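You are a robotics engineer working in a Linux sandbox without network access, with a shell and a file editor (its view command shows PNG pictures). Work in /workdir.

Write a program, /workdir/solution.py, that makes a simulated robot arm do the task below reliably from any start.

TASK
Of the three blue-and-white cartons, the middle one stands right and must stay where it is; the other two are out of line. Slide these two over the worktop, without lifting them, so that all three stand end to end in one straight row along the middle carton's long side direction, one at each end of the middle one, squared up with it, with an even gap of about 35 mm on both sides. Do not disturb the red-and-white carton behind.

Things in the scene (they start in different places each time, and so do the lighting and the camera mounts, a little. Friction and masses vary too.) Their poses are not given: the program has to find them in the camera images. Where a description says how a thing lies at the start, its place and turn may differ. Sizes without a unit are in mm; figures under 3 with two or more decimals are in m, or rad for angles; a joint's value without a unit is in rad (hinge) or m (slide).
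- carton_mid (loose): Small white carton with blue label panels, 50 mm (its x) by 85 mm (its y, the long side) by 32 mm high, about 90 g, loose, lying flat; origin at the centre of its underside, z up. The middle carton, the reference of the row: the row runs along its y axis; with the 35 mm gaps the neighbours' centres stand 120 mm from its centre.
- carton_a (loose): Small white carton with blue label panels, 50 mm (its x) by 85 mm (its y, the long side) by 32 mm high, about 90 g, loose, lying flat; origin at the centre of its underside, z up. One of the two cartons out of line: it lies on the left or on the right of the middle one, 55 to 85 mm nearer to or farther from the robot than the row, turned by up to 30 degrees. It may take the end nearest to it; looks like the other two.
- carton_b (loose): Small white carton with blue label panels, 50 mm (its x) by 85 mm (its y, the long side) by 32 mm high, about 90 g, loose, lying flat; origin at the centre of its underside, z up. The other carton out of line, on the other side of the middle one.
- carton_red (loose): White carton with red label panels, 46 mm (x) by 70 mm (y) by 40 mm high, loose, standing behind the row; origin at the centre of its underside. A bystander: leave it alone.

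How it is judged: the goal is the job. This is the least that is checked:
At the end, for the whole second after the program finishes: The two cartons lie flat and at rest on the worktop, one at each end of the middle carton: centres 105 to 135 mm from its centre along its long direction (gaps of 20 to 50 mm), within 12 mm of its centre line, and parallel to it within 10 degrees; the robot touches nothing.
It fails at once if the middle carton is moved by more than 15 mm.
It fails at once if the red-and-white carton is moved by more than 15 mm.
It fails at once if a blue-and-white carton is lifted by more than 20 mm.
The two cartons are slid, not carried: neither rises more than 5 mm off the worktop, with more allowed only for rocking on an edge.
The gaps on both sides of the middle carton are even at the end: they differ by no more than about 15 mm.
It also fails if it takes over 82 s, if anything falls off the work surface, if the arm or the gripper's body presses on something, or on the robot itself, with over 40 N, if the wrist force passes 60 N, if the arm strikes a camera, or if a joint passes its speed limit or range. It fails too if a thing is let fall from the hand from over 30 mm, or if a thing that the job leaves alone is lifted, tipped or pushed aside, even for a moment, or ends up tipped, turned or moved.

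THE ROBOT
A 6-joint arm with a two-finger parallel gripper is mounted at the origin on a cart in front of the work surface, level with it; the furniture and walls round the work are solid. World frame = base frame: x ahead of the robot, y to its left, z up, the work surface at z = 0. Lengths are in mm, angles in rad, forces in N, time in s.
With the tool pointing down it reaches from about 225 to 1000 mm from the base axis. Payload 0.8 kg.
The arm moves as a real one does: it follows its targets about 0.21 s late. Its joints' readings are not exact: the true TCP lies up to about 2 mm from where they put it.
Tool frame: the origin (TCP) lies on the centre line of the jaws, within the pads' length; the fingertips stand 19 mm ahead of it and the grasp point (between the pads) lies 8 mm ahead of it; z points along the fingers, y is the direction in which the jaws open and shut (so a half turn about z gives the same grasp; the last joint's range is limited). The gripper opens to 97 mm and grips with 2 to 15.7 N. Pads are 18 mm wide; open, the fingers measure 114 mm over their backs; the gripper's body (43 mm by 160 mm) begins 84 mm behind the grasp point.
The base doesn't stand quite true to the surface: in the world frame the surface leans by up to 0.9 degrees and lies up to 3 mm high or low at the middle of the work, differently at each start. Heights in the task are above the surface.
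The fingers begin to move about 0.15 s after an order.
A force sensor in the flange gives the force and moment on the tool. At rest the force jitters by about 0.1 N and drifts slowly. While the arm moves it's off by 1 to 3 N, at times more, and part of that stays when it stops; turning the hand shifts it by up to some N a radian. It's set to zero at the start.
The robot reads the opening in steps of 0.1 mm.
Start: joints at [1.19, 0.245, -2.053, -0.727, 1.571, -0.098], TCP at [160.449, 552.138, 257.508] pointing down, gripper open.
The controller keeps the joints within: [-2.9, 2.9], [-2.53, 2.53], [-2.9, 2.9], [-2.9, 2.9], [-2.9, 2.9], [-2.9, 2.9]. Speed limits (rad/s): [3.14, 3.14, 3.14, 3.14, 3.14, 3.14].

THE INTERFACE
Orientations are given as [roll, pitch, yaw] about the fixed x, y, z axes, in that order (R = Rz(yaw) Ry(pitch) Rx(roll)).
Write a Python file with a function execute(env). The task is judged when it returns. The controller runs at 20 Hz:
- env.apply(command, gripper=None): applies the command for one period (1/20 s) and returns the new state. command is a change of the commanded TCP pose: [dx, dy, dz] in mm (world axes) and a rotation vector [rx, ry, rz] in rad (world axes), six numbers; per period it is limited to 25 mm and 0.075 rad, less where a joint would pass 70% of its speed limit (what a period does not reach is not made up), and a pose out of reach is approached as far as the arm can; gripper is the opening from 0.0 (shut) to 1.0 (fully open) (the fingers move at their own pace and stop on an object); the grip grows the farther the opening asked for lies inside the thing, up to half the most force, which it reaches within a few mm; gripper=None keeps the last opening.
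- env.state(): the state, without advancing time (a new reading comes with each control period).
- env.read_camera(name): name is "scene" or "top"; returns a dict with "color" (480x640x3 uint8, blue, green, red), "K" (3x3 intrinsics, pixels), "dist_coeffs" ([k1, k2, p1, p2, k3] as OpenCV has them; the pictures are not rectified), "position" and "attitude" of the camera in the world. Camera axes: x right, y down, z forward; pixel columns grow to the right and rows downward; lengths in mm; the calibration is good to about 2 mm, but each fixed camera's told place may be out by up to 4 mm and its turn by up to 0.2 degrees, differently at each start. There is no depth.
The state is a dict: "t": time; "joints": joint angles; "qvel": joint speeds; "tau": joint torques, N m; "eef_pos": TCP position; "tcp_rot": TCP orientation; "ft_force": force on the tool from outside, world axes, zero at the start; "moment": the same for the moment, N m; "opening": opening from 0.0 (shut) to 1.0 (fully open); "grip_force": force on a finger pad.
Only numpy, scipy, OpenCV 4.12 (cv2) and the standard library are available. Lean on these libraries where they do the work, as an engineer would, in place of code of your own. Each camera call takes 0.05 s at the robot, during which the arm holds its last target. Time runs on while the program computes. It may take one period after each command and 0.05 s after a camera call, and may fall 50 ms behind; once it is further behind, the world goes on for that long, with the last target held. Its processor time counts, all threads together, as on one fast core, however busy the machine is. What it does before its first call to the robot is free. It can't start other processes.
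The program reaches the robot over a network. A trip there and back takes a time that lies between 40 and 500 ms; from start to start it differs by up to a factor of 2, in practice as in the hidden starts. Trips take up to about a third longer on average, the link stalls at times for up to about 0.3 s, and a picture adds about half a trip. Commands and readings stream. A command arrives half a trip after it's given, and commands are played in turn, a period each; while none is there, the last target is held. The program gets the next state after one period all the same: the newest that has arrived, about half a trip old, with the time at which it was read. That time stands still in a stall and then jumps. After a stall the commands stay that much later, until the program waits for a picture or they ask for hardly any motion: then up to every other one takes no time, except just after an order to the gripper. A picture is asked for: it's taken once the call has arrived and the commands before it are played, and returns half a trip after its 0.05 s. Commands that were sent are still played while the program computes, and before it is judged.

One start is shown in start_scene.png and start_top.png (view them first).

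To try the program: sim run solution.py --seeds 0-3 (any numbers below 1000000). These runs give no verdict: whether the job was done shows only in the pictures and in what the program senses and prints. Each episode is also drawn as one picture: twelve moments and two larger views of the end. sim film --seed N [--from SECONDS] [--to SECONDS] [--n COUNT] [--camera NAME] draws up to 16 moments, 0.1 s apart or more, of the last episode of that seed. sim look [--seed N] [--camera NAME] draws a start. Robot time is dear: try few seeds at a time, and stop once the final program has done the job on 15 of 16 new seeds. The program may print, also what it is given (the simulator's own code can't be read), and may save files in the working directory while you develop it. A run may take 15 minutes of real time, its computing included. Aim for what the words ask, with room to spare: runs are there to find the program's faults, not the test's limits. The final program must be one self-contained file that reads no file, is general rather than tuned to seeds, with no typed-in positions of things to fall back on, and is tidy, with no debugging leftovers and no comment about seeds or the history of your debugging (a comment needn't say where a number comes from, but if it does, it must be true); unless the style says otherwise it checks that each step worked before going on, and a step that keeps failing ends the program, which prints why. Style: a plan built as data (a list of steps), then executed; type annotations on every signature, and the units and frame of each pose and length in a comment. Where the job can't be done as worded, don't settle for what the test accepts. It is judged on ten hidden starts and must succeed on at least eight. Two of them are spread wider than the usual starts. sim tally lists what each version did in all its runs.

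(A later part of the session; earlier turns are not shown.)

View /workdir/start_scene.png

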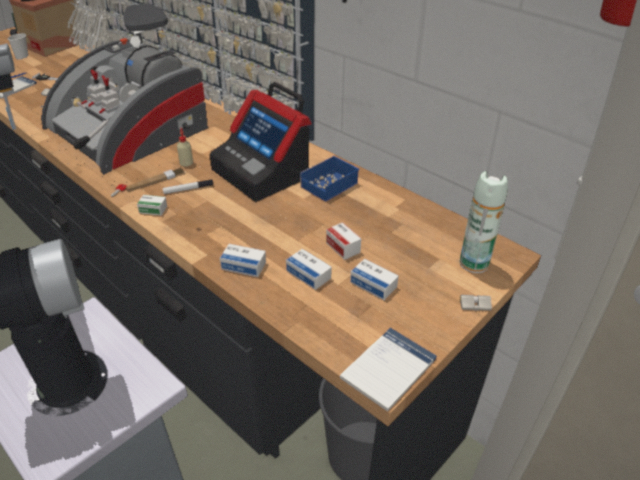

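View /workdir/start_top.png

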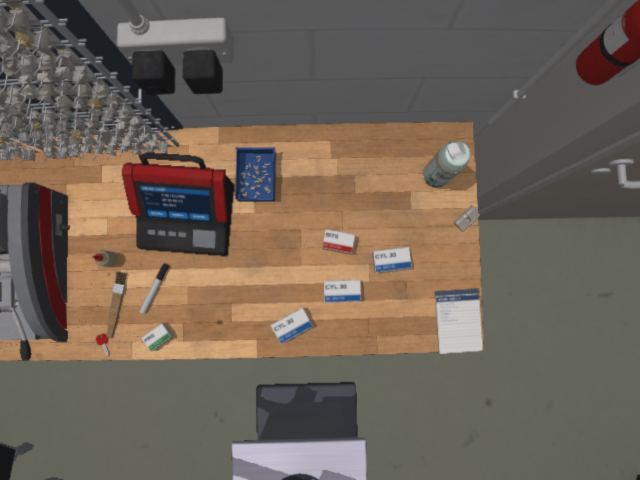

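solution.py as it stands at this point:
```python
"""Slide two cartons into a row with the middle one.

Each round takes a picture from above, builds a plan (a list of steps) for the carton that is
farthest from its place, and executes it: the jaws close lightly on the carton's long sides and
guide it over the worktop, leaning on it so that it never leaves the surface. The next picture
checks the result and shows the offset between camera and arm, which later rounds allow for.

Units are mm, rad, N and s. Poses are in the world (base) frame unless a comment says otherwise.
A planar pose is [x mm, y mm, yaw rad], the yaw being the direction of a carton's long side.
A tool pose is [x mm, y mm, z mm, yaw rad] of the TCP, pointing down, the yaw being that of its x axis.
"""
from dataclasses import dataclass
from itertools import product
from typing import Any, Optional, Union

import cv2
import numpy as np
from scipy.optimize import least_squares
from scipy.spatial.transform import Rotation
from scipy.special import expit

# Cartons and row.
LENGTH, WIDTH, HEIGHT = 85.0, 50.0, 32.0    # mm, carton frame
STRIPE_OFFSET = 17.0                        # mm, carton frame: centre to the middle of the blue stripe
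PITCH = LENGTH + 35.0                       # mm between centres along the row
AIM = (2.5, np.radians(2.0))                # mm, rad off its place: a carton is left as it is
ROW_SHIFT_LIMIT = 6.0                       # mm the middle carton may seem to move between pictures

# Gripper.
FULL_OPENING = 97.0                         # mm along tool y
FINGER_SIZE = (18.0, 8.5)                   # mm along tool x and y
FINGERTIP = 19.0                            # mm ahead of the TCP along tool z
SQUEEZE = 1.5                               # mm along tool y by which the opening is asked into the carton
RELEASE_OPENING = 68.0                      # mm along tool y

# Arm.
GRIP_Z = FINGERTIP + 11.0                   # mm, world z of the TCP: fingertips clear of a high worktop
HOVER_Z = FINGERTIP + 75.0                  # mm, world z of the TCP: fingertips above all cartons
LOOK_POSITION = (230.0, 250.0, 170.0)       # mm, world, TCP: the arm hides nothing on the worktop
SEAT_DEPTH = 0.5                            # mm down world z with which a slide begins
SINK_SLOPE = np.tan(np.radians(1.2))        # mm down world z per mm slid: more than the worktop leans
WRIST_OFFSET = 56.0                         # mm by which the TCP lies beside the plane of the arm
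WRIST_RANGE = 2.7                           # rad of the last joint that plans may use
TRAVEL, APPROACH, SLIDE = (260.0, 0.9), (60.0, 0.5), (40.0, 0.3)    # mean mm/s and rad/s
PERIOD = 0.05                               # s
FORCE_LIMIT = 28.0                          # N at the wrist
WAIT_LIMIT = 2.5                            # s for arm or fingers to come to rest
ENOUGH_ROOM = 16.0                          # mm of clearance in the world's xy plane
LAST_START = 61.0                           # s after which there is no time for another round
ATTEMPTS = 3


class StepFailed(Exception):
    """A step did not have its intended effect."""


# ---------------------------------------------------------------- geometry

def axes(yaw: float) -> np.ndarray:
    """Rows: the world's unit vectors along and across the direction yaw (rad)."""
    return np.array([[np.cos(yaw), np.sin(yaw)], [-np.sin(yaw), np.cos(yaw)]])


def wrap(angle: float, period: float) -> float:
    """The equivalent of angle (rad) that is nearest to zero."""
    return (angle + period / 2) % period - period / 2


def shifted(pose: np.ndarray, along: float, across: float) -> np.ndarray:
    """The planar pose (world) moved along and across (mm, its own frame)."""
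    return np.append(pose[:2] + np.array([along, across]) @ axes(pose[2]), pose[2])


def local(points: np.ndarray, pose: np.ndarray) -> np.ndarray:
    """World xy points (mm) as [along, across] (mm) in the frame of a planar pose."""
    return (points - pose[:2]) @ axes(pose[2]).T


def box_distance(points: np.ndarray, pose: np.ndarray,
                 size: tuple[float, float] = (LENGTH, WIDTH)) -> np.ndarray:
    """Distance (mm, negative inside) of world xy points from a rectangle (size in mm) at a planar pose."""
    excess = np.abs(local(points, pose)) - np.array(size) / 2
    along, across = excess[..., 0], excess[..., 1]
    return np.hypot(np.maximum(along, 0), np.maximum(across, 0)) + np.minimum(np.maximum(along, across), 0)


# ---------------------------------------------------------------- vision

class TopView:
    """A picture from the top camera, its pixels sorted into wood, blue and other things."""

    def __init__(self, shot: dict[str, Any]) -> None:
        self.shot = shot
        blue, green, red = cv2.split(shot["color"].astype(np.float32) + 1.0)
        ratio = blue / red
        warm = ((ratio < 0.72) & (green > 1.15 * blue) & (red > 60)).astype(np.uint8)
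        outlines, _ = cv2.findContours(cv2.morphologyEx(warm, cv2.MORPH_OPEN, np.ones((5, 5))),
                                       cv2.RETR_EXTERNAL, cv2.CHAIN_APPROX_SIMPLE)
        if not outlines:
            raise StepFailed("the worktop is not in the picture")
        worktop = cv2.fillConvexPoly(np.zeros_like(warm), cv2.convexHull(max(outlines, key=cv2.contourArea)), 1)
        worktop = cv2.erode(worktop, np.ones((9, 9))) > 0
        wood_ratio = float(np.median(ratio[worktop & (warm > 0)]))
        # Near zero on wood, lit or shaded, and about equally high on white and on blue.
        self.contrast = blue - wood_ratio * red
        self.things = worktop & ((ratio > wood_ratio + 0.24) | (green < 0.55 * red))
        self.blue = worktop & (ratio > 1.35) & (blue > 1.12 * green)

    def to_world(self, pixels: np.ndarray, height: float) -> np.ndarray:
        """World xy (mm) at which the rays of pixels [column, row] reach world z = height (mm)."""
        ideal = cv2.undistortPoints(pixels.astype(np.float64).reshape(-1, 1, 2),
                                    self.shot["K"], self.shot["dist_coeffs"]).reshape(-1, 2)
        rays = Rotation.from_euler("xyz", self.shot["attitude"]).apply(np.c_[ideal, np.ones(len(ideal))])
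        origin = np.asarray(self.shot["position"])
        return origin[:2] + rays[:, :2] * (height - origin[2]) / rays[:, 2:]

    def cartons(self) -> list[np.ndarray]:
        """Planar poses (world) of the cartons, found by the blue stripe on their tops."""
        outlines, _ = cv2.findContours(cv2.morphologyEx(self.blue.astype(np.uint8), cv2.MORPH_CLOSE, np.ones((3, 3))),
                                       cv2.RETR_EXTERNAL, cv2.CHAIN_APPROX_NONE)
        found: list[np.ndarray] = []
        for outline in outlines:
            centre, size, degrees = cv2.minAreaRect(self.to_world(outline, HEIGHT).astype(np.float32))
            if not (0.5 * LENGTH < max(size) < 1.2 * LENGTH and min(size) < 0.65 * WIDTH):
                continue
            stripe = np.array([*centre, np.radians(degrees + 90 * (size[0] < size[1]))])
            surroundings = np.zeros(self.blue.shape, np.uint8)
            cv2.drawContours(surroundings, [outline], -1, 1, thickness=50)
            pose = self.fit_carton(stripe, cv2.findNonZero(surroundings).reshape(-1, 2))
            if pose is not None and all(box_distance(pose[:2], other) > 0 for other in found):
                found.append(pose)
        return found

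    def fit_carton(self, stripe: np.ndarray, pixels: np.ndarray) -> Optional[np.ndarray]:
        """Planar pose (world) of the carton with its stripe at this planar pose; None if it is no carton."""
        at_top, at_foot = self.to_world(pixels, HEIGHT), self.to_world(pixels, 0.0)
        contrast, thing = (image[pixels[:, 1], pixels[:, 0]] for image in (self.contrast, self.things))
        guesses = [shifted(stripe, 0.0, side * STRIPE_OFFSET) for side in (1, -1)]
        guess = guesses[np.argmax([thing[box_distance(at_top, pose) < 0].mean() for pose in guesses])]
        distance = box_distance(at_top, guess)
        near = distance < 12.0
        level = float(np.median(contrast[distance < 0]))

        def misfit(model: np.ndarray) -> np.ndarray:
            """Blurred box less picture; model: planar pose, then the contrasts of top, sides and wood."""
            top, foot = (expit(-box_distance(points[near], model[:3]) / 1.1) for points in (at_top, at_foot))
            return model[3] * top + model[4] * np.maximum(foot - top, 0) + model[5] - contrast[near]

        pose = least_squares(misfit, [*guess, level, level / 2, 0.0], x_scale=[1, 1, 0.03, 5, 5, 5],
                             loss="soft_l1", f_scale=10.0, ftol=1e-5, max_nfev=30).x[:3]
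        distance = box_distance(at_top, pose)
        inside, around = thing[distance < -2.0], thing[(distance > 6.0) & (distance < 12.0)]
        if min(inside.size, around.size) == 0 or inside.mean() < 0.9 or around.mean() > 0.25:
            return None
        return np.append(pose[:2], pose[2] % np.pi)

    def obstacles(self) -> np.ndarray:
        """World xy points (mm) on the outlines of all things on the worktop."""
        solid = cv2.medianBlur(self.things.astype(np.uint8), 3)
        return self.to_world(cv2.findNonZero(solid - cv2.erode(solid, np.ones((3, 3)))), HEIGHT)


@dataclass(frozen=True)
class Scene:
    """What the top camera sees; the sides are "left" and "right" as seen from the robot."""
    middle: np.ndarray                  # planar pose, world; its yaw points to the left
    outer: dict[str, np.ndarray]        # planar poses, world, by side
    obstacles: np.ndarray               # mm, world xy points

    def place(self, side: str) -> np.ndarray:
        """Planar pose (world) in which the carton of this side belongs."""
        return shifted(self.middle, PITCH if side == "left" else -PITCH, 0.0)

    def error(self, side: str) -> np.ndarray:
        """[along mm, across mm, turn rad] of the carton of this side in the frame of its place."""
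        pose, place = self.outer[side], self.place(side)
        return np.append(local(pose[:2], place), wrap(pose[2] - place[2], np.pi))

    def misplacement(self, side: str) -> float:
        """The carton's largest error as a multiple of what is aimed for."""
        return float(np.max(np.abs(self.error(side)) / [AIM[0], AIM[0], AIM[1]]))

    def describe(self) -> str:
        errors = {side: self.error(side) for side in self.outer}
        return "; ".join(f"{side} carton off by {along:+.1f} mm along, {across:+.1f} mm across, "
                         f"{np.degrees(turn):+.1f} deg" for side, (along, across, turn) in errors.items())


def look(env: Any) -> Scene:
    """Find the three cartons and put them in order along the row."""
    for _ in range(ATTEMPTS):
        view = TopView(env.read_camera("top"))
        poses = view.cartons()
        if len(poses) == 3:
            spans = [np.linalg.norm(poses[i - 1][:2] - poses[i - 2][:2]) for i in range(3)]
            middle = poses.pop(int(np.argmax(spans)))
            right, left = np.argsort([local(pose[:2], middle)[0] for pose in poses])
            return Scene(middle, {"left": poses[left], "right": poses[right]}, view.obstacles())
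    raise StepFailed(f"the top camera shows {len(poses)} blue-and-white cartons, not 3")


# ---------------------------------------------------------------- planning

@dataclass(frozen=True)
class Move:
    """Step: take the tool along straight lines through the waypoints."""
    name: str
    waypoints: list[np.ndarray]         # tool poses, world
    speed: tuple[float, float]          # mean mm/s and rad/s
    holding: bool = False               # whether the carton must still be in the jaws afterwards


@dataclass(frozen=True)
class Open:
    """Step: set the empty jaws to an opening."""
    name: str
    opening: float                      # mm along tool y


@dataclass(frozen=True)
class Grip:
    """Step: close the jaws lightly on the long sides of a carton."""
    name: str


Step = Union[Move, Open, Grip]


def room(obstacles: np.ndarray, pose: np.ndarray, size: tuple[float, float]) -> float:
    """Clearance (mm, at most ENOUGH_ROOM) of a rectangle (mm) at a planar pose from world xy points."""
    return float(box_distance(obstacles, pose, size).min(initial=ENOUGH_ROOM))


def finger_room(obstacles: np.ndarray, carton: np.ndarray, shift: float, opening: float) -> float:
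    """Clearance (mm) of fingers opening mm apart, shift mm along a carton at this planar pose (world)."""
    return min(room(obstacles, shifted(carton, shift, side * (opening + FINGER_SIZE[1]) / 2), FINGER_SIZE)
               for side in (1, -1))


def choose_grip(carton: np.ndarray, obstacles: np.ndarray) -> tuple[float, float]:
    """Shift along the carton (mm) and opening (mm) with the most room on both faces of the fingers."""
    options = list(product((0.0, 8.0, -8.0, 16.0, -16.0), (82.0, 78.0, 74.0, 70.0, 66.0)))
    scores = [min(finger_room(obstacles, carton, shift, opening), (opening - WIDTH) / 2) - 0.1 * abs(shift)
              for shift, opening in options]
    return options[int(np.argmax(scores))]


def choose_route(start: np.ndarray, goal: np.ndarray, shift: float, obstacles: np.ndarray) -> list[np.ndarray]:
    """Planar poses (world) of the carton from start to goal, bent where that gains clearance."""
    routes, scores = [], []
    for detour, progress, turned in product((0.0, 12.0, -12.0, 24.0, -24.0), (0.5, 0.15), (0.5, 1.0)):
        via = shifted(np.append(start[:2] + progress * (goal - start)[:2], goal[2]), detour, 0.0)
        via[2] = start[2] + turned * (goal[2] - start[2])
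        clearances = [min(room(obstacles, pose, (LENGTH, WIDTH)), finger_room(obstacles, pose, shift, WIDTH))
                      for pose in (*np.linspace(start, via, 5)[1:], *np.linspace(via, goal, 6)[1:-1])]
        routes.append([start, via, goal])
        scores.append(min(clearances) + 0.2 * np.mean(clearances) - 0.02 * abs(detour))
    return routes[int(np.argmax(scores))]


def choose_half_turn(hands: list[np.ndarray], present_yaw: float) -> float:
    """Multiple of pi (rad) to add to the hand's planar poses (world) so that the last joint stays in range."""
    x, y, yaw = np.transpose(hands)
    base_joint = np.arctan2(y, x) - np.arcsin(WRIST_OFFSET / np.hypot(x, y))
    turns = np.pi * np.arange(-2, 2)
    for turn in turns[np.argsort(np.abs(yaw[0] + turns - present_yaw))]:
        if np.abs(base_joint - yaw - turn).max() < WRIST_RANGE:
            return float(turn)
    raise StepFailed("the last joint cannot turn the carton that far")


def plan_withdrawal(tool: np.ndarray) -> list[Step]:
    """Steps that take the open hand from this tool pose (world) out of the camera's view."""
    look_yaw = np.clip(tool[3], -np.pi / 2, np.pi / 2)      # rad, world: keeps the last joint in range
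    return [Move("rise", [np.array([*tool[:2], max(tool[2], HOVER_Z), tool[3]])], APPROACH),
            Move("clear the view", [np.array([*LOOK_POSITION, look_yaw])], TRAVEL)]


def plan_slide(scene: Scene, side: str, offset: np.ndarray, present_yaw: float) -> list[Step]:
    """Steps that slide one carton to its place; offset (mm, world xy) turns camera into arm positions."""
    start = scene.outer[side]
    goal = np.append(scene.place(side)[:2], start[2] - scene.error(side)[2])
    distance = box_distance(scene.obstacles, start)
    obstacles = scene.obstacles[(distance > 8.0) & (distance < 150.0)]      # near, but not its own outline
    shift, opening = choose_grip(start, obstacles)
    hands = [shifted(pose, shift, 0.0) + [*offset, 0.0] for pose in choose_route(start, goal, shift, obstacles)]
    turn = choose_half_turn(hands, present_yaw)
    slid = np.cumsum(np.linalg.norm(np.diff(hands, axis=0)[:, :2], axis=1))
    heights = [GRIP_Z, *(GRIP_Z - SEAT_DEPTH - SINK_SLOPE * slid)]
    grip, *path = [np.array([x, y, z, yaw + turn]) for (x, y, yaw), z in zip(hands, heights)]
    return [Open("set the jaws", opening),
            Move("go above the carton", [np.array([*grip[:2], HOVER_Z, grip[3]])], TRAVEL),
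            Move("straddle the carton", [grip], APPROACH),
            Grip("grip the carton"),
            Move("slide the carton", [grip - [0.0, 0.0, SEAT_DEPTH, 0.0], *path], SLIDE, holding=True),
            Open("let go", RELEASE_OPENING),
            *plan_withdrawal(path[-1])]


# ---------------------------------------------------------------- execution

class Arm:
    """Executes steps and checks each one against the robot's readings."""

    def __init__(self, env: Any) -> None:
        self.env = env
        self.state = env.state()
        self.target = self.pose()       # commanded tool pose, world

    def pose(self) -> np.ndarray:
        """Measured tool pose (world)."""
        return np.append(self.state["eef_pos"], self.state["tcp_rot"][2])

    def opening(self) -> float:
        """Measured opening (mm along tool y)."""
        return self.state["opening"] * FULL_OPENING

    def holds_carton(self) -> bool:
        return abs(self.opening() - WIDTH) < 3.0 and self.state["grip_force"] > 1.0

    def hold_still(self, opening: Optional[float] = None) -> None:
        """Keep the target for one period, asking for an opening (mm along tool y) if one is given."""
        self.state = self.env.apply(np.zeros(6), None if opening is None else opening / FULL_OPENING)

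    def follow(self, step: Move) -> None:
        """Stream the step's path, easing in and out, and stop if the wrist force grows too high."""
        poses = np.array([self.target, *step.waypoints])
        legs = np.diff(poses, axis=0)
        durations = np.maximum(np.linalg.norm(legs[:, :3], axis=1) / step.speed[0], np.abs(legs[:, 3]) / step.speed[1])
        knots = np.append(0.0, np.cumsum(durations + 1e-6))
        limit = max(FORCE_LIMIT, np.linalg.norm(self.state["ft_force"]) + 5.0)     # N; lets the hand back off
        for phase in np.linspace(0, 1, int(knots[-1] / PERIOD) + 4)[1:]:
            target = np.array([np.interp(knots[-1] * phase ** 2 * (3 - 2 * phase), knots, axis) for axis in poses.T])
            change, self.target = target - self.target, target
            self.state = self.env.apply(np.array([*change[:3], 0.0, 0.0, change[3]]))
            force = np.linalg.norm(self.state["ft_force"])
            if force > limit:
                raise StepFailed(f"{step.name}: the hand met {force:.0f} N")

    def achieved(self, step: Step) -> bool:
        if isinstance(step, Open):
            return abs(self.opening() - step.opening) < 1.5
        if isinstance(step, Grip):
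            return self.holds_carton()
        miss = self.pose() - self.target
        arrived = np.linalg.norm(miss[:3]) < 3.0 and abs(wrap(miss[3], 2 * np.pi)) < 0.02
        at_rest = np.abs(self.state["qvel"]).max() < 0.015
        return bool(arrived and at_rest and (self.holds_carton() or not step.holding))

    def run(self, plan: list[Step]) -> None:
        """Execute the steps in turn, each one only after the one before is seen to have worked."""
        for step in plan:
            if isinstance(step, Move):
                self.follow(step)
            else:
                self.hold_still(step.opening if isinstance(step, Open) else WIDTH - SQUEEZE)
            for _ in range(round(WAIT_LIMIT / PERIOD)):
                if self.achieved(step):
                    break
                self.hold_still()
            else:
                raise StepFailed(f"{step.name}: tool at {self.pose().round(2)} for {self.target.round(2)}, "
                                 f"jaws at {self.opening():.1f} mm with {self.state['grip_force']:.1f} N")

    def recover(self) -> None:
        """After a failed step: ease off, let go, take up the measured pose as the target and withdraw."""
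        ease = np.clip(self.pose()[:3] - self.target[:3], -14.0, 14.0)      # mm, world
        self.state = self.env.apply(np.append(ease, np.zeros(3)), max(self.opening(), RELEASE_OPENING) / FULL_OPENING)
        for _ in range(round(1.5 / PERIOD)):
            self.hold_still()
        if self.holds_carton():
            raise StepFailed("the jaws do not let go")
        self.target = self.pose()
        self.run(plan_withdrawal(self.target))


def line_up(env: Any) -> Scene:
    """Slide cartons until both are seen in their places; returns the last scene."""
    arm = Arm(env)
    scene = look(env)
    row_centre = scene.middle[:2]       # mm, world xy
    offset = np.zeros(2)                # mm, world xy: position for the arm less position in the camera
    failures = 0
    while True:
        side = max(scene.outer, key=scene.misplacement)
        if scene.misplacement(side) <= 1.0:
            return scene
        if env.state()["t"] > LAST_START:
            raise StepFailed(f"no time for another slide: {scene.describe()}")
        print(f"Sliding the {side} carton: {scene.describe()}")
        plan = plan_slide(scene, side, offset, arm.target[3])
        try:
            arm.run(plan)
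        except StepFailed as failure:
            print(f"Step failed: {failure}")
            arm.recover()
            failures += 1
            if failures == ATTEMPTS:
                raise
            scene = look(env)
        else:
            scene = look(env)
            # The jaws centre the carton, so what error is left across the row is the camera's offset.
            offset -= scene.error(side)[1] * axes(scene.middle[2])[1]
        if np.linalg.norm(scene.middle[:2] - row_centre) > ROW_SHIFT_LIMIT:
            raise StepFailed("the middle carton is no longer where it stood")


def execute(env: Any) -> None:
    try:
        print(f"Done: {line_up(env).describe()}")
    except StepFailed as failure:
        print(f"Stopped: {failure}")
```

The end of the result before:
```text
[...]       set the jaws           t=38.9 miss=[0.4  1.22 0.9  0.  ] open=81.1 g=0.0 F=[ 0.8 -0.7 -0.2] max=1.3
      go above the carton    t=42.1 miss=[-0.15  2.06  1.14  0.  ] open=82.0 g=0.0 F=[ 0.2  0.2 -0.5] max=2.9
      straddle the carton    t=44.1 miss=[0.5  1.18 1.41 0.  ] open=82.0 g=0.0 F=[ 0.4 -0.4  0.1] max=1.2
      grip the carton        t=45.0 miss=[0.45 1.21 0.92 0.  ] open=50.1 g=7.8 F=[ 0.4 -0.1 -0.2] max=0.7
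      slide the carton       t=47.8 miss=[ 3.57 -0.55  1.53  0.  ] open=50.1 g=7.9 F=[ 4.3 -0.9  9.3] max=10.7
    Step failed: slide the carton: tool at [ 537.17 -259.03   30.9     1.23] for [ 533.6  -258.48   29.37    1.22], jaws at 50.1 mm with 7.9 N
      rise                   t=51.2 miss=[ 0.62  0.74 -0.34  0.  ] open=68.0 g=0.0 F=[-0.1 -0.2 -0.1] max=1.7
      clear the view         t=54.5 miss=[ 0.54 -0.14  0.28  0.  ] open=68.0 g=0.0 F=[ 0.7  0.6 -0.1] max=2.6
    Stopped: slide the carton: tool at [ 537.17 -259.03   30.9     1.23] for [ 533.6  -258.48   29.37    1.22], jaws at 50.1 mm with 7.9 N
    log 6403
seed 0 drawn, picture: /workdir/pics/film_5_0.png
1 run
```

```bash
cd /workdir; cat > lg.py <<'E'
import pickle,sys,numpy as np
np.set_printoptions(suppress=True,linewidth=200)
log,shots,_=pickle.load(open(f'data/r_{sys.argv[1]}.pkl','rb'))
p=log[0][3]['eef_pos'].copy()
for i,(n,c,g,s) in enumerate(log):
    p+=c[:3]
    if float(sys.argv[2])<s['t']<float(sys.argv[3]) and i%2==0: print(n[:8],round(s['t'],2),p.round(1),s['eef_pos'].round(1),s['ft_force'].round(1),round(s['opening']*97,1),round(s['grip_force'],1),np.abs(s['qvel']).max().round(3),s['tcp_rot'].round(3))
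E
python3 lg.py 6403 6.5 14.5
```

View /workdir/pics/film_5_0.png

```text
straddle 6.57 [ 600.9 -274.5   50.2] [ 601.2 -274.1   90.9] [-2.2 -0.1 -0.2] 82.0 0.0 0.087 [-3.141 -0.     1.451]
straddle 6.66 [ 600.9 -274.5   43.1] [ 601.6 -274.4   87.2] [-0.7  0.9  0.3] 82.0 0.0 0.11 [3.141 0.    1.451]
straddle 6.74 [ 600.9 -274.5   37.2] [ 602.1 -274.6   82.7] [-1.9  0.4  0.4] 82.0 0.0 0.13 [3.14  0.001 1.451]
straddle 6.85 [ 600.9 -274.5   32.7] [ 602.6 -274.9   75.7] [-0.7  0.4  0.5] 82.0 0.0 0.149 [3.139 0.001 1.451]
straddle 6.92 [ 600.9 -274.5   30.3] [ 602.8 -275.    71. ] [-2.4  0.5  0.9] 82.0 0.0 0.153 [3.139 0.001 1.451]
straddle 7.05 [ 600.9 -274.5   30. ] [ 603.1 -275.2   61.2] [-1.6 -0.2  0.6] 82.0 0.0 0.143 [3.138 0.001 1.451]
straddle 7.17 [ 600.9 -274.5   30. ] [ 602.7 -274.9   52.2] [-1.7  0.9  0.3] 82.0 0.0 0.135 [3.139 0.001 1.451]
straddle 7.26 [ 600.9 -274.5   30. ] [ 601.9 -274.5   46.1] [-1.5  0.7 -0.5] 82.0 0.0 0.127 [3.14  0.    1.451]
straddle 7.37 [ 600.9 -274.5   30. ] [ 601.4 -274.2   39.4] [-1.3  0.6  0.1] 82.0 0.0 0.099 [3.141 0.    1.451]
straddle 7.46 [ 600.9 -274.5   30. ] [ 601.2 -274.1   35.4] [-1.4  0.5 -0.2] 82.0 0.0 0.07 [-3.141 -0.     1.451]
straddle 7.57 [ 600.9 -274.5   30. ] [ 601.1 -274.1   32.5] [-1.   0.8 -0. ] 82.0 0.0 0.033 [-3.141 -0.     1.451]
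straddle 7.67 [ 600.9 -274.5   30. ] [ 601.2 -274.1   31.5] [-1.   0.9 -0.5] 82.0 0.0 0.015 [-3.142 -0.     1.451]
grip the 7.77 [ 600.9 -274.5   30. ] [ 601.2 -274.1   31.2] [-0.9  0.8 -0.2] 82.0 0.0 0.005 [3.141 0.    1.451]
grip the 7.85 [ 600.9 -274.5   30. ] [ 601.2 -274.1   31.1] [-0.9  0.8 -0.2] 82.0 0.0 0.002 [3.141 0.    1.451]
grip the 7.95 [ 600.9 -274.5   30. ] [ 601.2 -274.1   31. ] [-0.8  0.9 -0.1] 82.0 0.0 0.002 [3.141 0.    1.451]
grip the 8.07 [ 600.9 -274.5   30. ] [ 601.2 -274.1   30.9] [-0.9  0.8  0. ] 82.0 0.0 0.002 [3.141 0.    1.451]
grip the 8.16 [ 600.9 -274.5   30. ] [ 601.2 -274.1   30.9] [-0.8  0.8 -0. ] 82.0 0.0 0.001 [3.141 0.    1.451]
grip the 8.24 [ 600.9 -274.5   30. ] [ 601.2 -274.1   30.9] [-0.9  0.8  0.2] 82.0 0.0 0.001 [3.141 0.    1.451]
grip the 8.32 [ 600.9 -274.5   30. ] [ 601.2 -274.1   30.8] [-0.9  0.4  0.1] 80.9 0.0 0.004 [3.141 0.    1.451]
grip the 8.45 [ 600.9 -274.5   30. ] [ 601.2 -274.1   30.8] [-0.9  0.9  0.3] 65.9 0.0 0.001 [3.141 0.    1.451]
grip the 8.55 [ 600.9 -274.5   30. ] [ 601.2 -274.1   30.8] [-1.   1.1 -0.2] 52.3 0.1 0.014 [ 3.141 -0.     1.451]
slide th 8.66 [ 600.9 -274.5   29.8] [ 601.1 -274.1   30.8] [-1.3  0.7 -0.3] 50.1 7.9 0.003 [3.142 0.    1.451]
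slide th 8.76 [ 600.1 -274.3   29.5] [ 601.1 -274.1   30.8] [-1.1  0.9 -0. ] 50.1 7.8 0.002 [3.142 0.    1.451]
slide th 8.87 [ 598.  -273.8   29.4] [ 601.1 -274.1   30.8] [-1.2  0.7 -0.2] 50.1 7.8 0.001 [3.142 0.    1.451]
slide th 8.96 [ 595.  -273.1   29.4] [ 601.1 -274.1   30.8] [-0.9  0.7 -0. ] 50.1 7.8 0.0 [3.142 0.    1.451]
slide th 9.06 [ 591.3 -272.2   29.3] [ 601.1 -274.1   30.8] [-1.2  0.8 -0.1] 50.1 7.8 0.001 [3.142 0.    1.451]
slide th 9.16 [ 587.  -271.2   29.2] [ 601.1 -274.1   30.8] [-1.1  0.8 -0.1] 50.1 7.8 0.001 [3.142 0.    1.451]
slide th 9.27 [ 582.2 -270.    29.1] [ 601.1 -274.    30.8] [-0.5  0.5  0.8] 50.1 7.8 0.031 [3.141 0.    1.451]
slide th 9.37 [ 577.  -268.8   29. ] [ 600.7 -274.    30.8] [0.8 0.9 3.5] 50.1 7.9 0.054 [3.139 0.001 1.449]
slide th 9.45 [ 571.6 -267.5   28.9] [ 600.1 -274.1   30.9] [1.6 0.5 7.9] 50.1 7.9 0.073 [3.137 0.002 1.443]
slide th 9.56 [ 566.1 -266.2   28.7] [ 598.7 -274.1   30.6] [ 3.8 -0.1 11.4] 50.1 7.9 0.097 [3.134 0.003 1.434]
slide th 9.65 [ 560.7 -264.9   28.6] [ 596.8 -274.    30.5] [ 4.6 -1.8 12.8] 50.2 7.9 0.112 [3.131 0.003 1.423]
slide th 9.77 [ 555.4 -263.7   28.5] [ 592.3 -273.1   30.5] [ 4.  -0.9 12.8] 50.2 7.9 0.128 [3.131 0.003 1.407]
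slide th 9.86 [ 550.4 -262.5   28.4] [ 588.3 -272.3   30.5] [ 4.1 -1.2 12.6] 50.2 7.9 0.132 [3.13  0.003 1.393]
slide th 9.93 [ 545.8 -261.4   28.3] [ 584.9 -271.6   30.5] [ 4.1 -1.  12.7] 50.2 7.9 0.139 [3.13  0.003 1.382]
slide th 10.0 [ 541.7 -260.4   28.2] [ 581.8 -270.9   30.5] [ 4.8 -0.9 12.2] 50.2 7.9 0.147 [3.13  0.003 1.371]
slide th 10.17 [ 538.3 -259.6   28.1] [ 573.2 -268.9   30.5] [ 5.2 -0.5 13. ] 50.2 7.9 0.155 [3.129 0.003 1.341]
slide th 10.24 [ 535.8 -259.    28.1] [ 569.3 -268.    30.5] [ 4.8 -0.5 14.1] 50.2 7.9 0.155 [3.129 0.003 1.328]
slide th 10.35 [ 534.1 -258.6   28.1] [ 563.7 -266.7   30.5] [ 5.6 -2.1 13.6] 50.2 7.9 0.149 [3.128 0.003 1.309]
slide th 10.45 [ 533.6 -258.5   28. ] [ 558.7 -265.6   30.5] [ 5.9 -0.4 13.6] 50.2 7.9 0.14 [3.128 0.003 1.292]
slide th 10.55 [ 533.6 -258.5   28. ] [ 554.1 -264.5   30.4] [ 6.4 -1.3 14.9] 50.2 7.9 0.127 [3.127 0.003 1.276]
slide th 10.67 [ 533.6 -258.5   28. ] [ 549.4 -263.4   30.5] [ 7.4 -1.9 15.5] 50.2 7.9 0.108 [3.127 0.003 1.259]
slide th 10.77 [ 533.6 -258.5   28. ] [ 545.9 -262.6   30.4] [ 5.9 -1.5 15.2] 50.2 7.9 0.089 [3.127 0.002 1.248]
slide th 10.84 [ 533.6 -258.5   28. ] [ 543.8 -262.1   30.4] [ 6.6 -1.5 14.9] 50.2 7.9 0.072 [3.127 0.002 1.24 ]
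slide th 10.97 [ 533.6 -258.5   28. ] [ 541.4 -261.5   30.4] [ 7.2 -1.1 14.7] 50.2 7.9 0.039 [3.126 0.002 1.232]
slide th 11.07 [ 533.6 -258.5   28. ] [ 540.4 -261.3   30.4] [ 7.1 -1.3 14.5] 50.2 7.9 0.019 [3.126 0.002 1.229]
slide th 11.17 [ 533.6 -258.5   28. ] [ 540.  -261.2   30.4] [ 6.4 -1.5 14.5] 50.2 7.9 0.008 [3.126 0.002 1.227]
slide th 11.23 [ 533.6 -258.5   28. ] [ 539.9 -261.2   30.4] [ 6.8 -1.3 14.5] 50.2 7.9 0.005 [3.126 0.002 1.227]
slide th 11.37 [ 533.6 -258.5   28. ] [ 539.8 -261.2   30.4] [ 6.3 -1.6 14.6] 50.2 7.9 0.001 [3.126 0.002 1.227]
slide th 11.44 [ 533.6 -258.5   28. ] [ 539.8 -261.2   30.4] [ 6.6 -1.7 14.3] 50.2 7.9 0.001 [3.126 0.002 1.227]
slide th 11.53 [ 533.6 -258.5   28. ] [ 539.8 -261.2   30.4] [ 6.7 -1.7 14.3] 50.2 7.9 0.001 [3.126 0.002 1.227]
slide th 11.66 [ 533.6 -258.5   28. ] [ 539.8 -261.2   30.5] [ 6.7 -1.7 14.4] 50.2 7.9 0.0 [3.126 0.002 1.227]
slide th 11.72 [ 533.6 -258.5   28. ] [ 539.8 -261.2   30.4] [ 6.6 -1.6 14.3] 50.2 7.9 0.001 [3.126 0.002 1.227]
slide th 11.85 [ 533.6 -258.5   28. ] [ 539.8 -261.2   30.5] [ 6.6 -1.7 14.3] 50.2 7.9 0.001 [3.126 0.002 1.227]
slide th 11.95 [ 533.6 -258.5   28. ] [ 539.8 -261.2   30.5] [ 6.8 -1.7 14. ] 50.2 7.9 0.001 [3.126 0.002 1.227]
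slide th 12.06 [ 533.6 -258.5   28. ] [ 539.8 -261.2   30.4] [ 6.9 -1.5 14.2] 50.2 7.9 0.001 [3.126 0.002 1.227]
slide th 12.15 [ 533.6 -258.5   28. ] [ 539.8 -261.2   30.4] [ 6.8 -1.6 14.2] 50.2 7.9 0.001 [3.126 0.002 1.227]
slide th 12.23 [ 533.6 -258.5   28. ] [ 539.8 -261.2   30.5] [ 6.8 -1.5 14.2] 50.2 7.9 0.0 [3.126 0.002 1.227]
slide th 12.37 [ 533.6 -258.5   28. ] [ 539.8 -261.2   30.4] [ 6.9 -1.6 14.2] 50.2 7.9 0.001 [3.126 0.002 1.227]
slide th 12.47 [ 533.6 -258.5   28. ] [ 539.8 -261.2   30.4] [ 6.7 -1.5 14.3] 50.2 7.9 0.001 [3.126 0.002 1.227]
slide th 12.53 [ 533.6 -258.5   28. ] [ 539.8 -261.2   30.4] [ 6.8 -1.5 14.3] 50.2 7.9 0.001 [3.126 0.002 1.227]
slide th 12.67 [ 533.6 -258.5   28. ] [ 539.8 -261.2   30.4] [ 6.5 -1.7 14.2] 50.2 7.9 0.001 [3.126 0.002 1.227]
slide th 12.76 [ 533.6 -258.5   28. ] [ 539.8 -261.2   30.4] [ 6.8 -1.7 14.4] 50.2 7.9 0.001 [3.126 0.002 1.227]
slide th 12.86 [ 533.6 -258.5   28. ] [ 539.8 -261.2   30.4] [ 6.7 -1.6 14.1] 50.2 7.9 0.001 [3.126 0.002 1.227]
slide th 12.94 [ 533.6 -258.5   28. ] [ 539.8 -261.2   30.4] [ 6.8 -1.6 14.2] 50.2 7.9 0.001 [3.126 0.002 1.227]
slide th 13.06 [ 539.8 -261.2   30.4] [ 539.8 -261.2   30.4] [ 6.8 -1.7 14.1] 50.2 7.9 0.0 [3.126 0.002 1.227]
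slide th 13.17 [ 539.8 -261.2   30.4] [ 539.8 -261.2   30.4] [ 6.8 -1.4 14.4] 50.2 7.9 0.001 [3.126 0.002 1.227]
slide th 13.27 [ 539.8 -261.2   30.4] [ 539.8 -261.2   30.4] [ 6.8 -1.6 14.2] 50.2 7.9 0.001 [3.126 0.002 1.227]
slide th 13.35 [ 539.8 -261.2   30.4] [ 539.8 -261.2   30.4] [ 6.8 -1.6 14.4] 50.2 7.9 0.001 [3.126 0.002 1.227]
slide th 13.43 [ 539.8 -261.2   30.4] [ 539.8 -261.2   30.4] [ 6.8 -1.6 14.2] 50.2 7.9 0.001 [3.126 0.002 1.227]
slide th 13.56 [ 539.8 -261.2   30.4] [ 537.1 -259.8   27.9] [-1.3 -0.2 -3.3] 52.0 0.0 0.373 [3.139 0.    1.225]
slide th 13.66 [ 539.8 -261.2   30.4] [ 535.6 -258.8   26.8] [ 0.1 -0.6 -0.3] 63.5 0.0 0.059 [-3.135 -0.001  1.224]
slide th 13.74 [ 539.8 -261.2   30.4] [ 535.1 -258.5   26.3] [ 1.  -0.1  0. ] 67.2 0.0 0.025 [-3.132 -0.002  1.224]
slide th 13.87 [ 539.8 -261.2   30.4] [ 535.4 -258.7   26.4] [-0.   0.3  0.1] 68.0 0.0 0.031 [-3.131 -0.002  1.223]
slide th 13.93 [ 539.8 -261.2   30.4] [ 536.5 -259.3   27.3] [-0.2 -0.5  0.1] 68.0 0.0 0.033 [-3.133 -0.002  1.223]
slide th 14.01 [ 539.8 -261.2   30.4] [ 537.8 -260.2   28.8] [0.1 0.4 0.2] 68.0 0.0 0.02 [-3.137 -0.001  1.223]
slide th 14.15 [ 539.8 -261.2   30.4] [ 538.9 -260.8   30.3] [-0.   0.9 -0.2] 68.0 0.0 0.008 [-3.14  -0.001  1.223]
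slide th 14.26 [ 539.8 -261.2   30.4] [ 539.3 -261.1   30.8] [-0.1  0.2 -0.2] 68.0 0.0 0.004 [-3.141 -0.     1.223]
slide th 14.37 [ 539.8 -261.2   30.4] [ 539.5 -261.2   31. ] [-0.2  0.3 -0.1] 68.0 0.0 0.002 [-3.141 -0.     1.223]
slide th 14.46 [ 539.8 -261.2   30.4] [ 539.6 -261.2   31.1] [ 0.1 -0.1 -0.2] 68.0 0.0 0.002 [-3.141 -0.     1.223]
```

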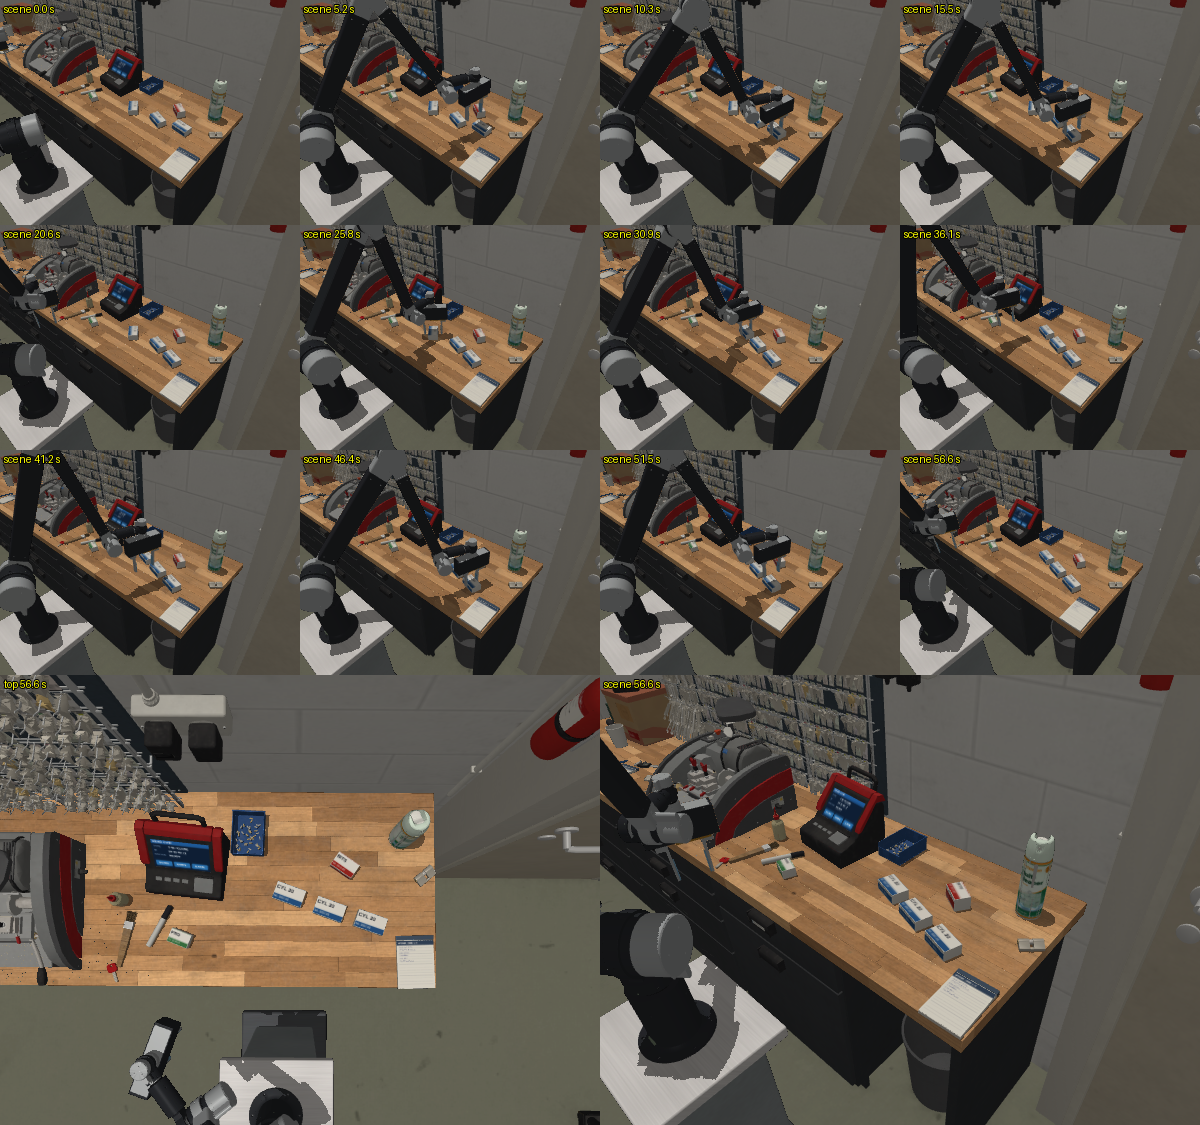

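```bash
cd /workdir; cat solution.py > exp.py; cat >> exp.py <<'E'
def execute(env):
    arm=Arm(env); sc=look(env); plan=plan_slide(sc,'right',np.zeros(2),arm.target[3])
    arm.run(plan[:4])
    for o in (48.5,49,49.3,49.5,49.7,49.8,49.9,50.0,50.1,50.2,50.4,50.0,49.8):
        for _ in range(20): arm.hold_still(o)
        print(o,round(arm.opening(),2),round(arm.state['grip_force'],2),arm.state['ft_force'].round(1))
    arm.follow(plan[4])
    for i in range(30):
        arm.hold_still()
        if i%3==0: print((arm.pose()-arm.target).round(2),round(arm.opening(),2),round(arm.state['grip_force'],2),arm.state['ft_force'].round(1))
    arm.run(plan[5:]); print(look(env).describe())
E
sim run exp.py --seeds 1
```

```text
seed 1: ran (33.05 s)
  peaks (forces smoothed over 0.04 s; joint_speed as a share of its limit): {'wrist_N': 17.99, 'joint_speed': 0.33}
  printed:
    48.5 50.25 7.84 [1.6 1.8 0.4]
    49 50.25 7.84 [1.4 2.1 0.7]
    49.3 50.25 7.84 [1.5 2.  0.8]
    49.5 50.25 7.84 [1.5 1.7 0.8]
    49.7 50.25 7.84 [1.8 1.9 0.8]
    49.8 50.25 7.84 [1.5 1.9 0.7]
    49.9 50.25 7.84 [1.7 1.8 0.8]
    50.0 50.25 7.84 [1.5 1.8 0.8]
    50.1 50.25 5.59 [1.4 2.  0.8]
    50.2 50.25 3.36 [1.5 1.7 0.9]
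    50.4 50.38 0.21 [1.8 1.7 0.4]
    50.0 50.25 7.84 [1.5 1.8 0.6]
    49.8 50.25 7.84 [1.3 1.7 0.9]
    [ 2.202e+01 -7.910e+00  2.990e+00  1.000e-02] 50.38 7.91 [ 9.  -0.5 15.1]
    [ 1.523e+01 -5.840e+00  3.060e+00  1.000e-02] 50.38 7.91 [ 8.8 -1.3 15.8]
    [ 1.088e+01 -4.520e+00  3.100e+00  1.000e-02] 50.38 7.91 [ 9.1 -1.4 16.1]
    [ 8.3  -3.74  3.12  0.  ] 50.38 7.91 [ 8.9 -1.2 16. ]
    [ 7.46 -3.48  3.13  0.  ] 50.38 7.91 [ 9.  -0.8 15.8]
    [ 7.05 -3.36  3.13  0.  ] 50.38 7.91 [ 8.7 -1.3 16.2]
    [ 6.97 -3.32  3.13  0.  ] 50.38 7.91 [ 8.8 -1.4 16.5]
    [ 6.97 -3.33  3.14  0.  ] 50.38 7.91 [ 9.1 -1.2 15.9]
    [ 6.97 -3.33  3.14  0.  ] 50.38 7.91 [ 8.9 -1.1 15.8]
    [ 6.97 -3.33  3.14  0.  ] 50.38 7.91 [ 9.  -1.4 15.9]
    left carton off by +9.2 mm along, +77.4 mm across, -5.2 deg; right carton off by -4.0 mm along, -2.5 mm across, +2.6 deg
seed 1 drawn, picture: /workdir/pics/film_6_1.png
1 run
```

```bash
cd /workdir; python3 - <<'E'
s=open('solution.py').read()
def rep(a,b):
    global s
    assert s.count(a)==1,a
    s=s.replace(a,b)
rep('''SQUEEZE = 1.5                               # mm along tool y by which the opening is asked into the carton
''','''SQUEEZE = 1.5                               # mm along tool y by which the opening is asked into the carton
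LIGHT_GRIP = (1.5, 3.6)                     # N on a pad: guides the carton, yet lets the pads slip down it
GRIP_STIFFNESS = 22.0                       # N on a pad per mm asked into the carton
SLACK = 0.4                                 # mm along tool y between slack jaws and the carton
''')
rep("(260.0, 0.9), (60.0, 0.5), (40.0, 0.3)","(300.0, 0.9), (60.0, 0.5), (40.0, 0.3)")
rep('''    """Step: close the jaws lightly on the long sides of a carton."""
    name: str


Step = Union[Move, Open, Grip]''','''    """Step: close the jaws on the long sides of a carton, which squares it up, then ease to a light grip."""
    name: str


@dataclass(frozen=True)
class Slacken:
    """Step: just free the carton, so that the arm, no longer bent by drag, nudges it the rest of the way."""
    name: str


Step = Union[Move, Open, Grip, Slacken]''')
rep('''            Open("let go"''','''            Slacken("slacken the jaws"),
            Open("let go"''')
a=s.index("    def achieved("); b=s.index("    def recover(")
s=s[:a]+'''    def rests_at_target(self, tolerance: float) -> bool:
        """Whether the arm stands still with the TCP within tolerance (mm, world) of its target."""
        miss = self.pose() - self.target
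        return bool(np.linalg.norm(miss[:3]) < tolerance and abs(wrap(miss[3], 2 * np.pi)) < 0.03
                    and np.abs(self.state["qvel"]).max() < 0.015)

    def wait(self, condition: Callable[[], bool], limit: float = WAIT_LIMIT) -> bool:
        """Hold still until the condition is met, for at most limit (s); returns whether it is."""
        for _ in range(round(limit / PERIOD)):
            if condition():
                return True
            self.hold_still()
        return condition()

    def grip_lightly(self) -> bool:
        """Close on the carton, then adjust the opening until the pads press lightly."""
        self.hold_still(WIDTH - SQUEEZE)
        if not self.wait(lambda: self.holds_carton() and self.state["grip_force"] > 2 * LIGHT_GRIP[1]):
            return False
        self.hold_still(duration=0.2)
        asked = self.opening()      # mm along tool y
        for _ in range(ATTEMPTS + 1):
            before = self.state["grip_force"]
            self.hold_still(asked)
            self.wait(lambda: abs(self.state["grip_force"] - before) > 0.6, limit=1.2)
            self.hold_still(duration=0.2)
            if LIGHT_GRIP[0] < self.state["grip_force"] < LIGHT_GRIP[1]:
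                return True
            asked += (self.state["grip_force"] - np.mean(LIGHT_GRIP)) / GRIP_STIFFNESS
        return False

    def perform(self, step: Step) -> bool:
        """Execute one step; returns whether the readings show that it worked."""
        if isinstance(step, Move):
            self.follow(step)
            if step.holding:
                return self.wait(lambda: self.rests_at_target(8.0) and self.holds_carton())
            return self.wait(lambda: self.rests_at_target(4.0))
        if isinstance(step, Open):
            self.hold_still(step.opening)
            return self.wait(lambda: abs(self.opening() - step.opening) < 1.5)
        if isinstance(step, Slacken):
            self.hold_still(self.opening() + SLACK, duration=0.3)
            return self.wait(lambda: self.state["grip_force"] < LIGHT_GRIP[0] and self.rests_at_target(4.0))
        return self.grip_lightly()

    def run(self, plan: list[Step]) -> None:
        """Execute the steps in turn, each one only after the one before is seen to have worked."""
        for step in plan:
            if not self.perform(step):
                raise StepFailed(f"{step.name}: tool at {self.pose().round(2)} for {self.target.round(2)}, "
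                                 f"jaws at {self.opening():.1f} mm with {self.state['grip_force']:.1f} N")

'''+s[b:]
rep('''        return abs(self.opening() - WIDTH) < 3.0 and self.state["grip_force"] > 1.0''','''        """Whether the pads press on something as wide as a carton."""
        return abs(self.opening() - WIDTH) < 2.0 and self.state["grip_force"] > 0.3''')
rep('''    def hold_still(self, opening: Optional[float] = None) -> None:
        """Keep the target for one period, asking for an opening (mm along tool y) if one is given."""
        self.state = self.env.apply(np.zeros(6), None if opening is None else opening / FULL_OPENING)
''','''    def hold_still(self, opening: Optional[float] = None, duration: float = PERIOD) -> None:
        """Keep the target for duration (s), asking for an opening (mm along tool y) if one is given."""
        for _ in range(round(duration / PERIOD)):
            self.state = self.env.apply(np.zeros(6), None if opening is None else opening / FULL_OPENING)
''')
rep('''        for _ in range(round(1.5 / PERIOD)):
            self.hold_still()
''','''        self.hold_still(duration=1.5)
''')
rep("Any, Optional","Any, Callable, Optional")
open('solution.py','w').write(s)
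E
cat solution.py wrap.txt > dev.py; sim run dev.py --seeds 1-2
```

```text
seed 1: ran (70.74 s)
  peaks (forces smoothed over 0.04 s; joint_speed as a share of its limit): {'wrist_N': 17.61, 'joint_speed': 0.35}
  printed:
    Sliding the left carton: left carton off by +9.2 mm along, +77.4 mm across, -5.2 deg; right carton off by -23.7 mm along, -68.7 mm across, +2.4 deg
      set the jaws           t=1.1 miss=[ 0.    0.01  0.01 -0.  ] open=82.7 g=0.0 F=[0.  0.2 0. ] max=0.3
      go above the carton    t=4.3 miss=[-0.58  1.06  1.21  0.  ] open=82.0 g=0.0 F=[ 0.9  1.3 -0. ] max=3.0
      straddle the carton    t=6.2 miss=[-0.1   0.46  1.13 -0.  ] open=82.0 g=0.0 F=[0.6 1.4 0.3] max=3.0
      grip the carton        t=8.2 miss=[-0.13  0.46  0.74 -0.  ] open=50.2 g=2.5 F=[0.8 1.3 0.8] max=2.1
      slide the carton       t=10.9 miss=[ 0.19 -1.52  1.08 -0.  ] open=50.4 g=2.8 F=[-1.5  2.2  5.9] max=6.5
      slacken the jaws       t=11.5 miss=[ 0.58 -1.59  0.98 -0.  ] open=50.5 g=0.0 F=[ 1.6  1.4 -0.7] max=6.5
      let go                 t=12.3 miss=[0.69 0.43 0.54 0.  ] open=67.5 g=0.0 F=[ 1.3  1.  -0.3] max=2.1
      rise                   t=14.3 miss=[-1.05  0.63 -0.26  0.  ] open=68.0 g=0.0 F=[ 1.5  1.5 -0. ] max=3.7
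      clear the view         t=16.7 miss=[ 0.95  0.32  0.87 -0.  ] open=68.0 g=0.0 F=[1.1 1.4 0.2] max=3.7
    Sliding the right carton: left carton off by -2.2 mm along, +1.8 mm across, +0.3 deg; right carton off by -23.7 mm along, -68.6 mm across, +2.4 deg
      set the jaws           t=18.0 miss=[0.18 0.45 0.79 0.  ] open=81.0 g=0.0 F=[1.1 1.5 0.2] max=2.0
      go above the carton    t=21.2 miss=[-0.38  1.3   1.07  0.  ] open=82.0 g=0.0 F=[ 1.9  1.6 -0.2] max=3.9
      straddle the carton    t=23.1 miss=[ 0.28  0.4   1.41 -0.  ] open=82.0 g=0.0 F=[1.3 2.6 0.5] max=3.5
      grip the carton        t=24.9 miss=[ 0.25  0.39  0.84 -0.  ] open=50.4 g=3.1 F=[1.3 2.2 0.4] max=2.9
      slide the carton       t=29.4 miss=[ 6.84 -2.99  2.98  0.  ] open=50.4 g=7.2 F=[ 8.8 -1.  15.6] max=18.2
    Step failed: slide the carton: tool at [ 551.94 -246.21   30.96    1.6 ] for [ 545.1  -243.22   27.98    1.6 ], jaws at 50.4 mm with 7.2 N
      rise                   t=32.8 miss=[ 0.3   0.77 -0.47  0.  ] open=68.0 g=0.0 F=[0.9 1.4 0. ] max=3.0
      clear the view         t=35.8 miss=[ 0.27 -0.22  0.    0.  ] open=68.0 g=0.0 F=[0.9 1.  0.6] max=3.7
    Sliding the right carton: left carton off by -2.2 mm along, +1.8 mm across, +0.3 deg; right carton off by -3.9 mm along, -4.5 mm across, +2.1 deg
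      set the jaws           t=37.1 miss=[0.45 0.64 0.4  0.  ] open=81.0 g=0.0 F=[0.8 1.2 0.4] max=1.8
      go above the carton    t=40.1 miss=[0.09 1.41 0.3  0.  ] open=82.0 g=0.0 F=[1.1 1.1 0.2] max=3.9
      straddle the carton    t=42.0 miss=[0.36 0.55 0.58 0.  ] open=82.0 g=0.0 F=[1.7 1.6 0.6] max=3.4
      grip the carton        t=44.6 miss=[0.36 0.62 0.07 0.  ] open=50.4 g=2.8 F=[1.1 1.3 0.4] max=2.5
      slide the carton       t=45.7 miss=[ 2.54 -1.74  0.44  0.  ] open=50.4 g=3.4 F=[ 4.3 -0.6  7.6] max=8.7
      slacken the jaws       t=46.5 miss=[-0.69  0.12 -1.48 -0.  ] open=50.8 g=0.4 F=[2.5 1.1 1.4] max=8.8
      let go                 t=47.2 miss=[-0.89  0.21 -0.84 -0.  ] open=67.2 g=0.0 F=[1.5 1.  0.1] max=3.3
      rise                   t=49.1 miss=[-0.52  1.23 -1.12  0.  ] open=68.0 g=0.0 F=[1.4 1.1 0.7] max=3.0
      clear the view         t=52.1 miss=[ 0.32 -0.09  0.08  0.  ] open=68.0 g=0.0 F=[1.2 0.8 0.2] max=4.3
    Sliding the right carton: left carton off by -2.2 mm along, +1.8 mm across, +0.2 deg; right carton off by -2.0 mm along, +0.8 mm across, +2.1 deg
      set the jaws           t=53.5 miss=[0.47 0.63 0.41 0.  ] open=81.3 g=0.0 F=[1.3 1.  0.4] max=1.7
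      go above the carton    t=56.3 miss=[-0.02  1.76  0.27  0.  ] open=82.0 g=0.0 F=[1.  1.7 0.5] max=3.5
      straddle the carton    t=58.2 miss=[0.43 0.56 0.77 0.  ] open=82.0 g=0.0 F=[1.2 1.6 0.4] max=3.1
      grip the carton        t=60.9 miss=[0.46 0.63 0.11 0.  ] open=50.4 g=2.8 F=[ 1.6  1.5 -0.2] max=2.6
      slide the carton       t=61.9 miss=[ 0.01 -1.58  0.58 -0.  ] open=50.4 g=2.8 F=[1.4 1.1 4.9] max=5.2
      slacken the jaws       t=62.5 miss=[ 0.48 -0.02  0.31  0.  ] open=50.5 g=0.2 F=[ 1.7  1.6 -0.2] max=6.0
      let go                 t=63.2 miss=[-0.15  1.44 -0.93  0.  ] open=66.6 g=0.0 F=[1.7 0.9 0.2] max=2.2
      rise                   t=65.0 miss=[-1.43  2.16 -1.82  0.  ] open=68.0 g=0.0 F=[1.4 1.4 0.4] max=3.0
      clear the view         t=68.0 miss=[ 0.38 -0.26  0.03  0.  ] open=68.0 g=0.0 F=[1.9 1.2 0.3] max=3.8
    Done: left carton off by -2.2 mm along, +1.8 mm across, +0.3 deg; right carton off by -0.7 mm along, -0.9 mm across, +0.6 deg
    log 31432
seed 2: ran (33.65 s, 0.17 s of it while the program computed)
  peaks (forces smoothed over 0.04 s; joint_speed as a share of its limit): {'wrist_N': 15.39, 'joint_speed': 0.35}
  printed:
    Sliding the left carton: left carton off by +23.4 mm along, +70.1 mm across, -20.1 deg; right carton off by -2.4 mm along, -61.9 mm across, -25.6 deg
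      set the jaws           t=1.1 miss=[ 0. -0. -0.  0.] open=82.7 g=0.0 F=[-0.1 -0.1 -0.1] max=0.4
      go above the carton    t=3.7 miss=[-0.7   0.99  1.34  0.  ] open=82.0 g=0.0 F=[-0.7 -1.2  0.3] max=2.7
      straddle the carton    t=5.6 miss=[-0.01  0.38  1.18 -0.  ] open=82.0 g=0.0 F=[-1.  -0.5  0.6] max=1.8
      grip the carton        t=8.0 miss=[-0.07  0.39  0.7   0.  ] open=50.2 g=2.4 F=[-0.8 -0.6  0.9] max=1.5
      slide the carton       t=10.7 miss=[ 0.01  0.53  0.79 -0.  ] open=50.2 g=1.1 F=[-1.3  0.6  2.2] max=7.0
      slacken the jaws       t=11.0 miss=[0.13 0.44 0.76 0.  ] open=50.2 g=1.1 F=[-1.5  0.7  2.2] max=2.8
      let go                 t=11.7 miss=[ 0.19 -0.    0.74 -0.  ] open=67.1 g=0.0 F=[-0.2 -0.5  0.4] max=2.9
      rise                   t=13.6 miss=[-0.04  0.22  0.18 -0.  ] open=68.0 g=0.0 F=[-0.1 -0.3 -0.1] max=1.5
      clear the view         t=15.7 miss=[ 1.13  0.38  0.79 -0.  ] open=68.0 g=0.0 F=[ 0.  -0.   0.1] max=2.5
    Sliding the right carton: left carton off by +0.2 mm along, -2.2 mm across, +0.5 deg; right carton off by -2.5 mm along, -61.9 mm across, -25.6 deg
      set the jaws           t=16.9 miss=[0.14 0.45 0.76 0.  ] open=81.6 g=0.0 F=[-0.2  0.1  0.1] max=0.6
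      go above the carton    t=19.5 miss=[-0.48  1.36  1.06  0.  ] open=82.0 g=0.0 F=[-0.5 -0.7 -0.2] max=2.5
      straddle the carton    t=21.4 miss=[0.04 0.46 1.19 0.  ] open=82.0 g=0.0 F=[-0.4 -0.8 -0.1] max=2.2
      grip the carton        t=23.1 miss=[0.04 0.45 0.74 0.  ] open=50.2 g=3.2 F=[-0.4 -1.2  0.4] max=1.5
      slide the carton       t=25.5 miss=[ 2.09 -0.74 -0.83 -0.  ] open=50.2 g=3.3 F=[ 3.1 -1.9  7.7] max=15.5
      slacken the jaws       t=26.1 miss=[-0.99  0.53 -1.92 -0.  ] open=50.6 g=0.3 F=[ 0.5 -1.   0.5] max=8.5
      let go                 t=26.8 miss=[-0.83  0.47  0.49 -0.  ] open=67.3 g=0.0 F=[-0.2 -1.4 -0.2] max=1.8
      rise                   t=28.7 miss=[-0.71  0.49  0.01 -0.  ] open=68.0 g=0.0 F=[ 0.8 -0.7  0.1] max=1.6
      clear the view         t=31.1 miss=[-0.18 -0.5   0.44 -0.  ] open=68.0 g=0.0 F=[-0.1 -0.8 -0.5] max=3.9
    Done: left carton off by +0.2 mm along, -2.2 mm across, +0.5 deg; right carton off by -0.1 mm along, +0.9 mm across, +0.5 deg
    log 66255
seed 1 drawn, picture: /workdir/pics/film_8_1.png
seed 2 drawn, picture: /workdir/pics/film_8_2.png
2 run
```

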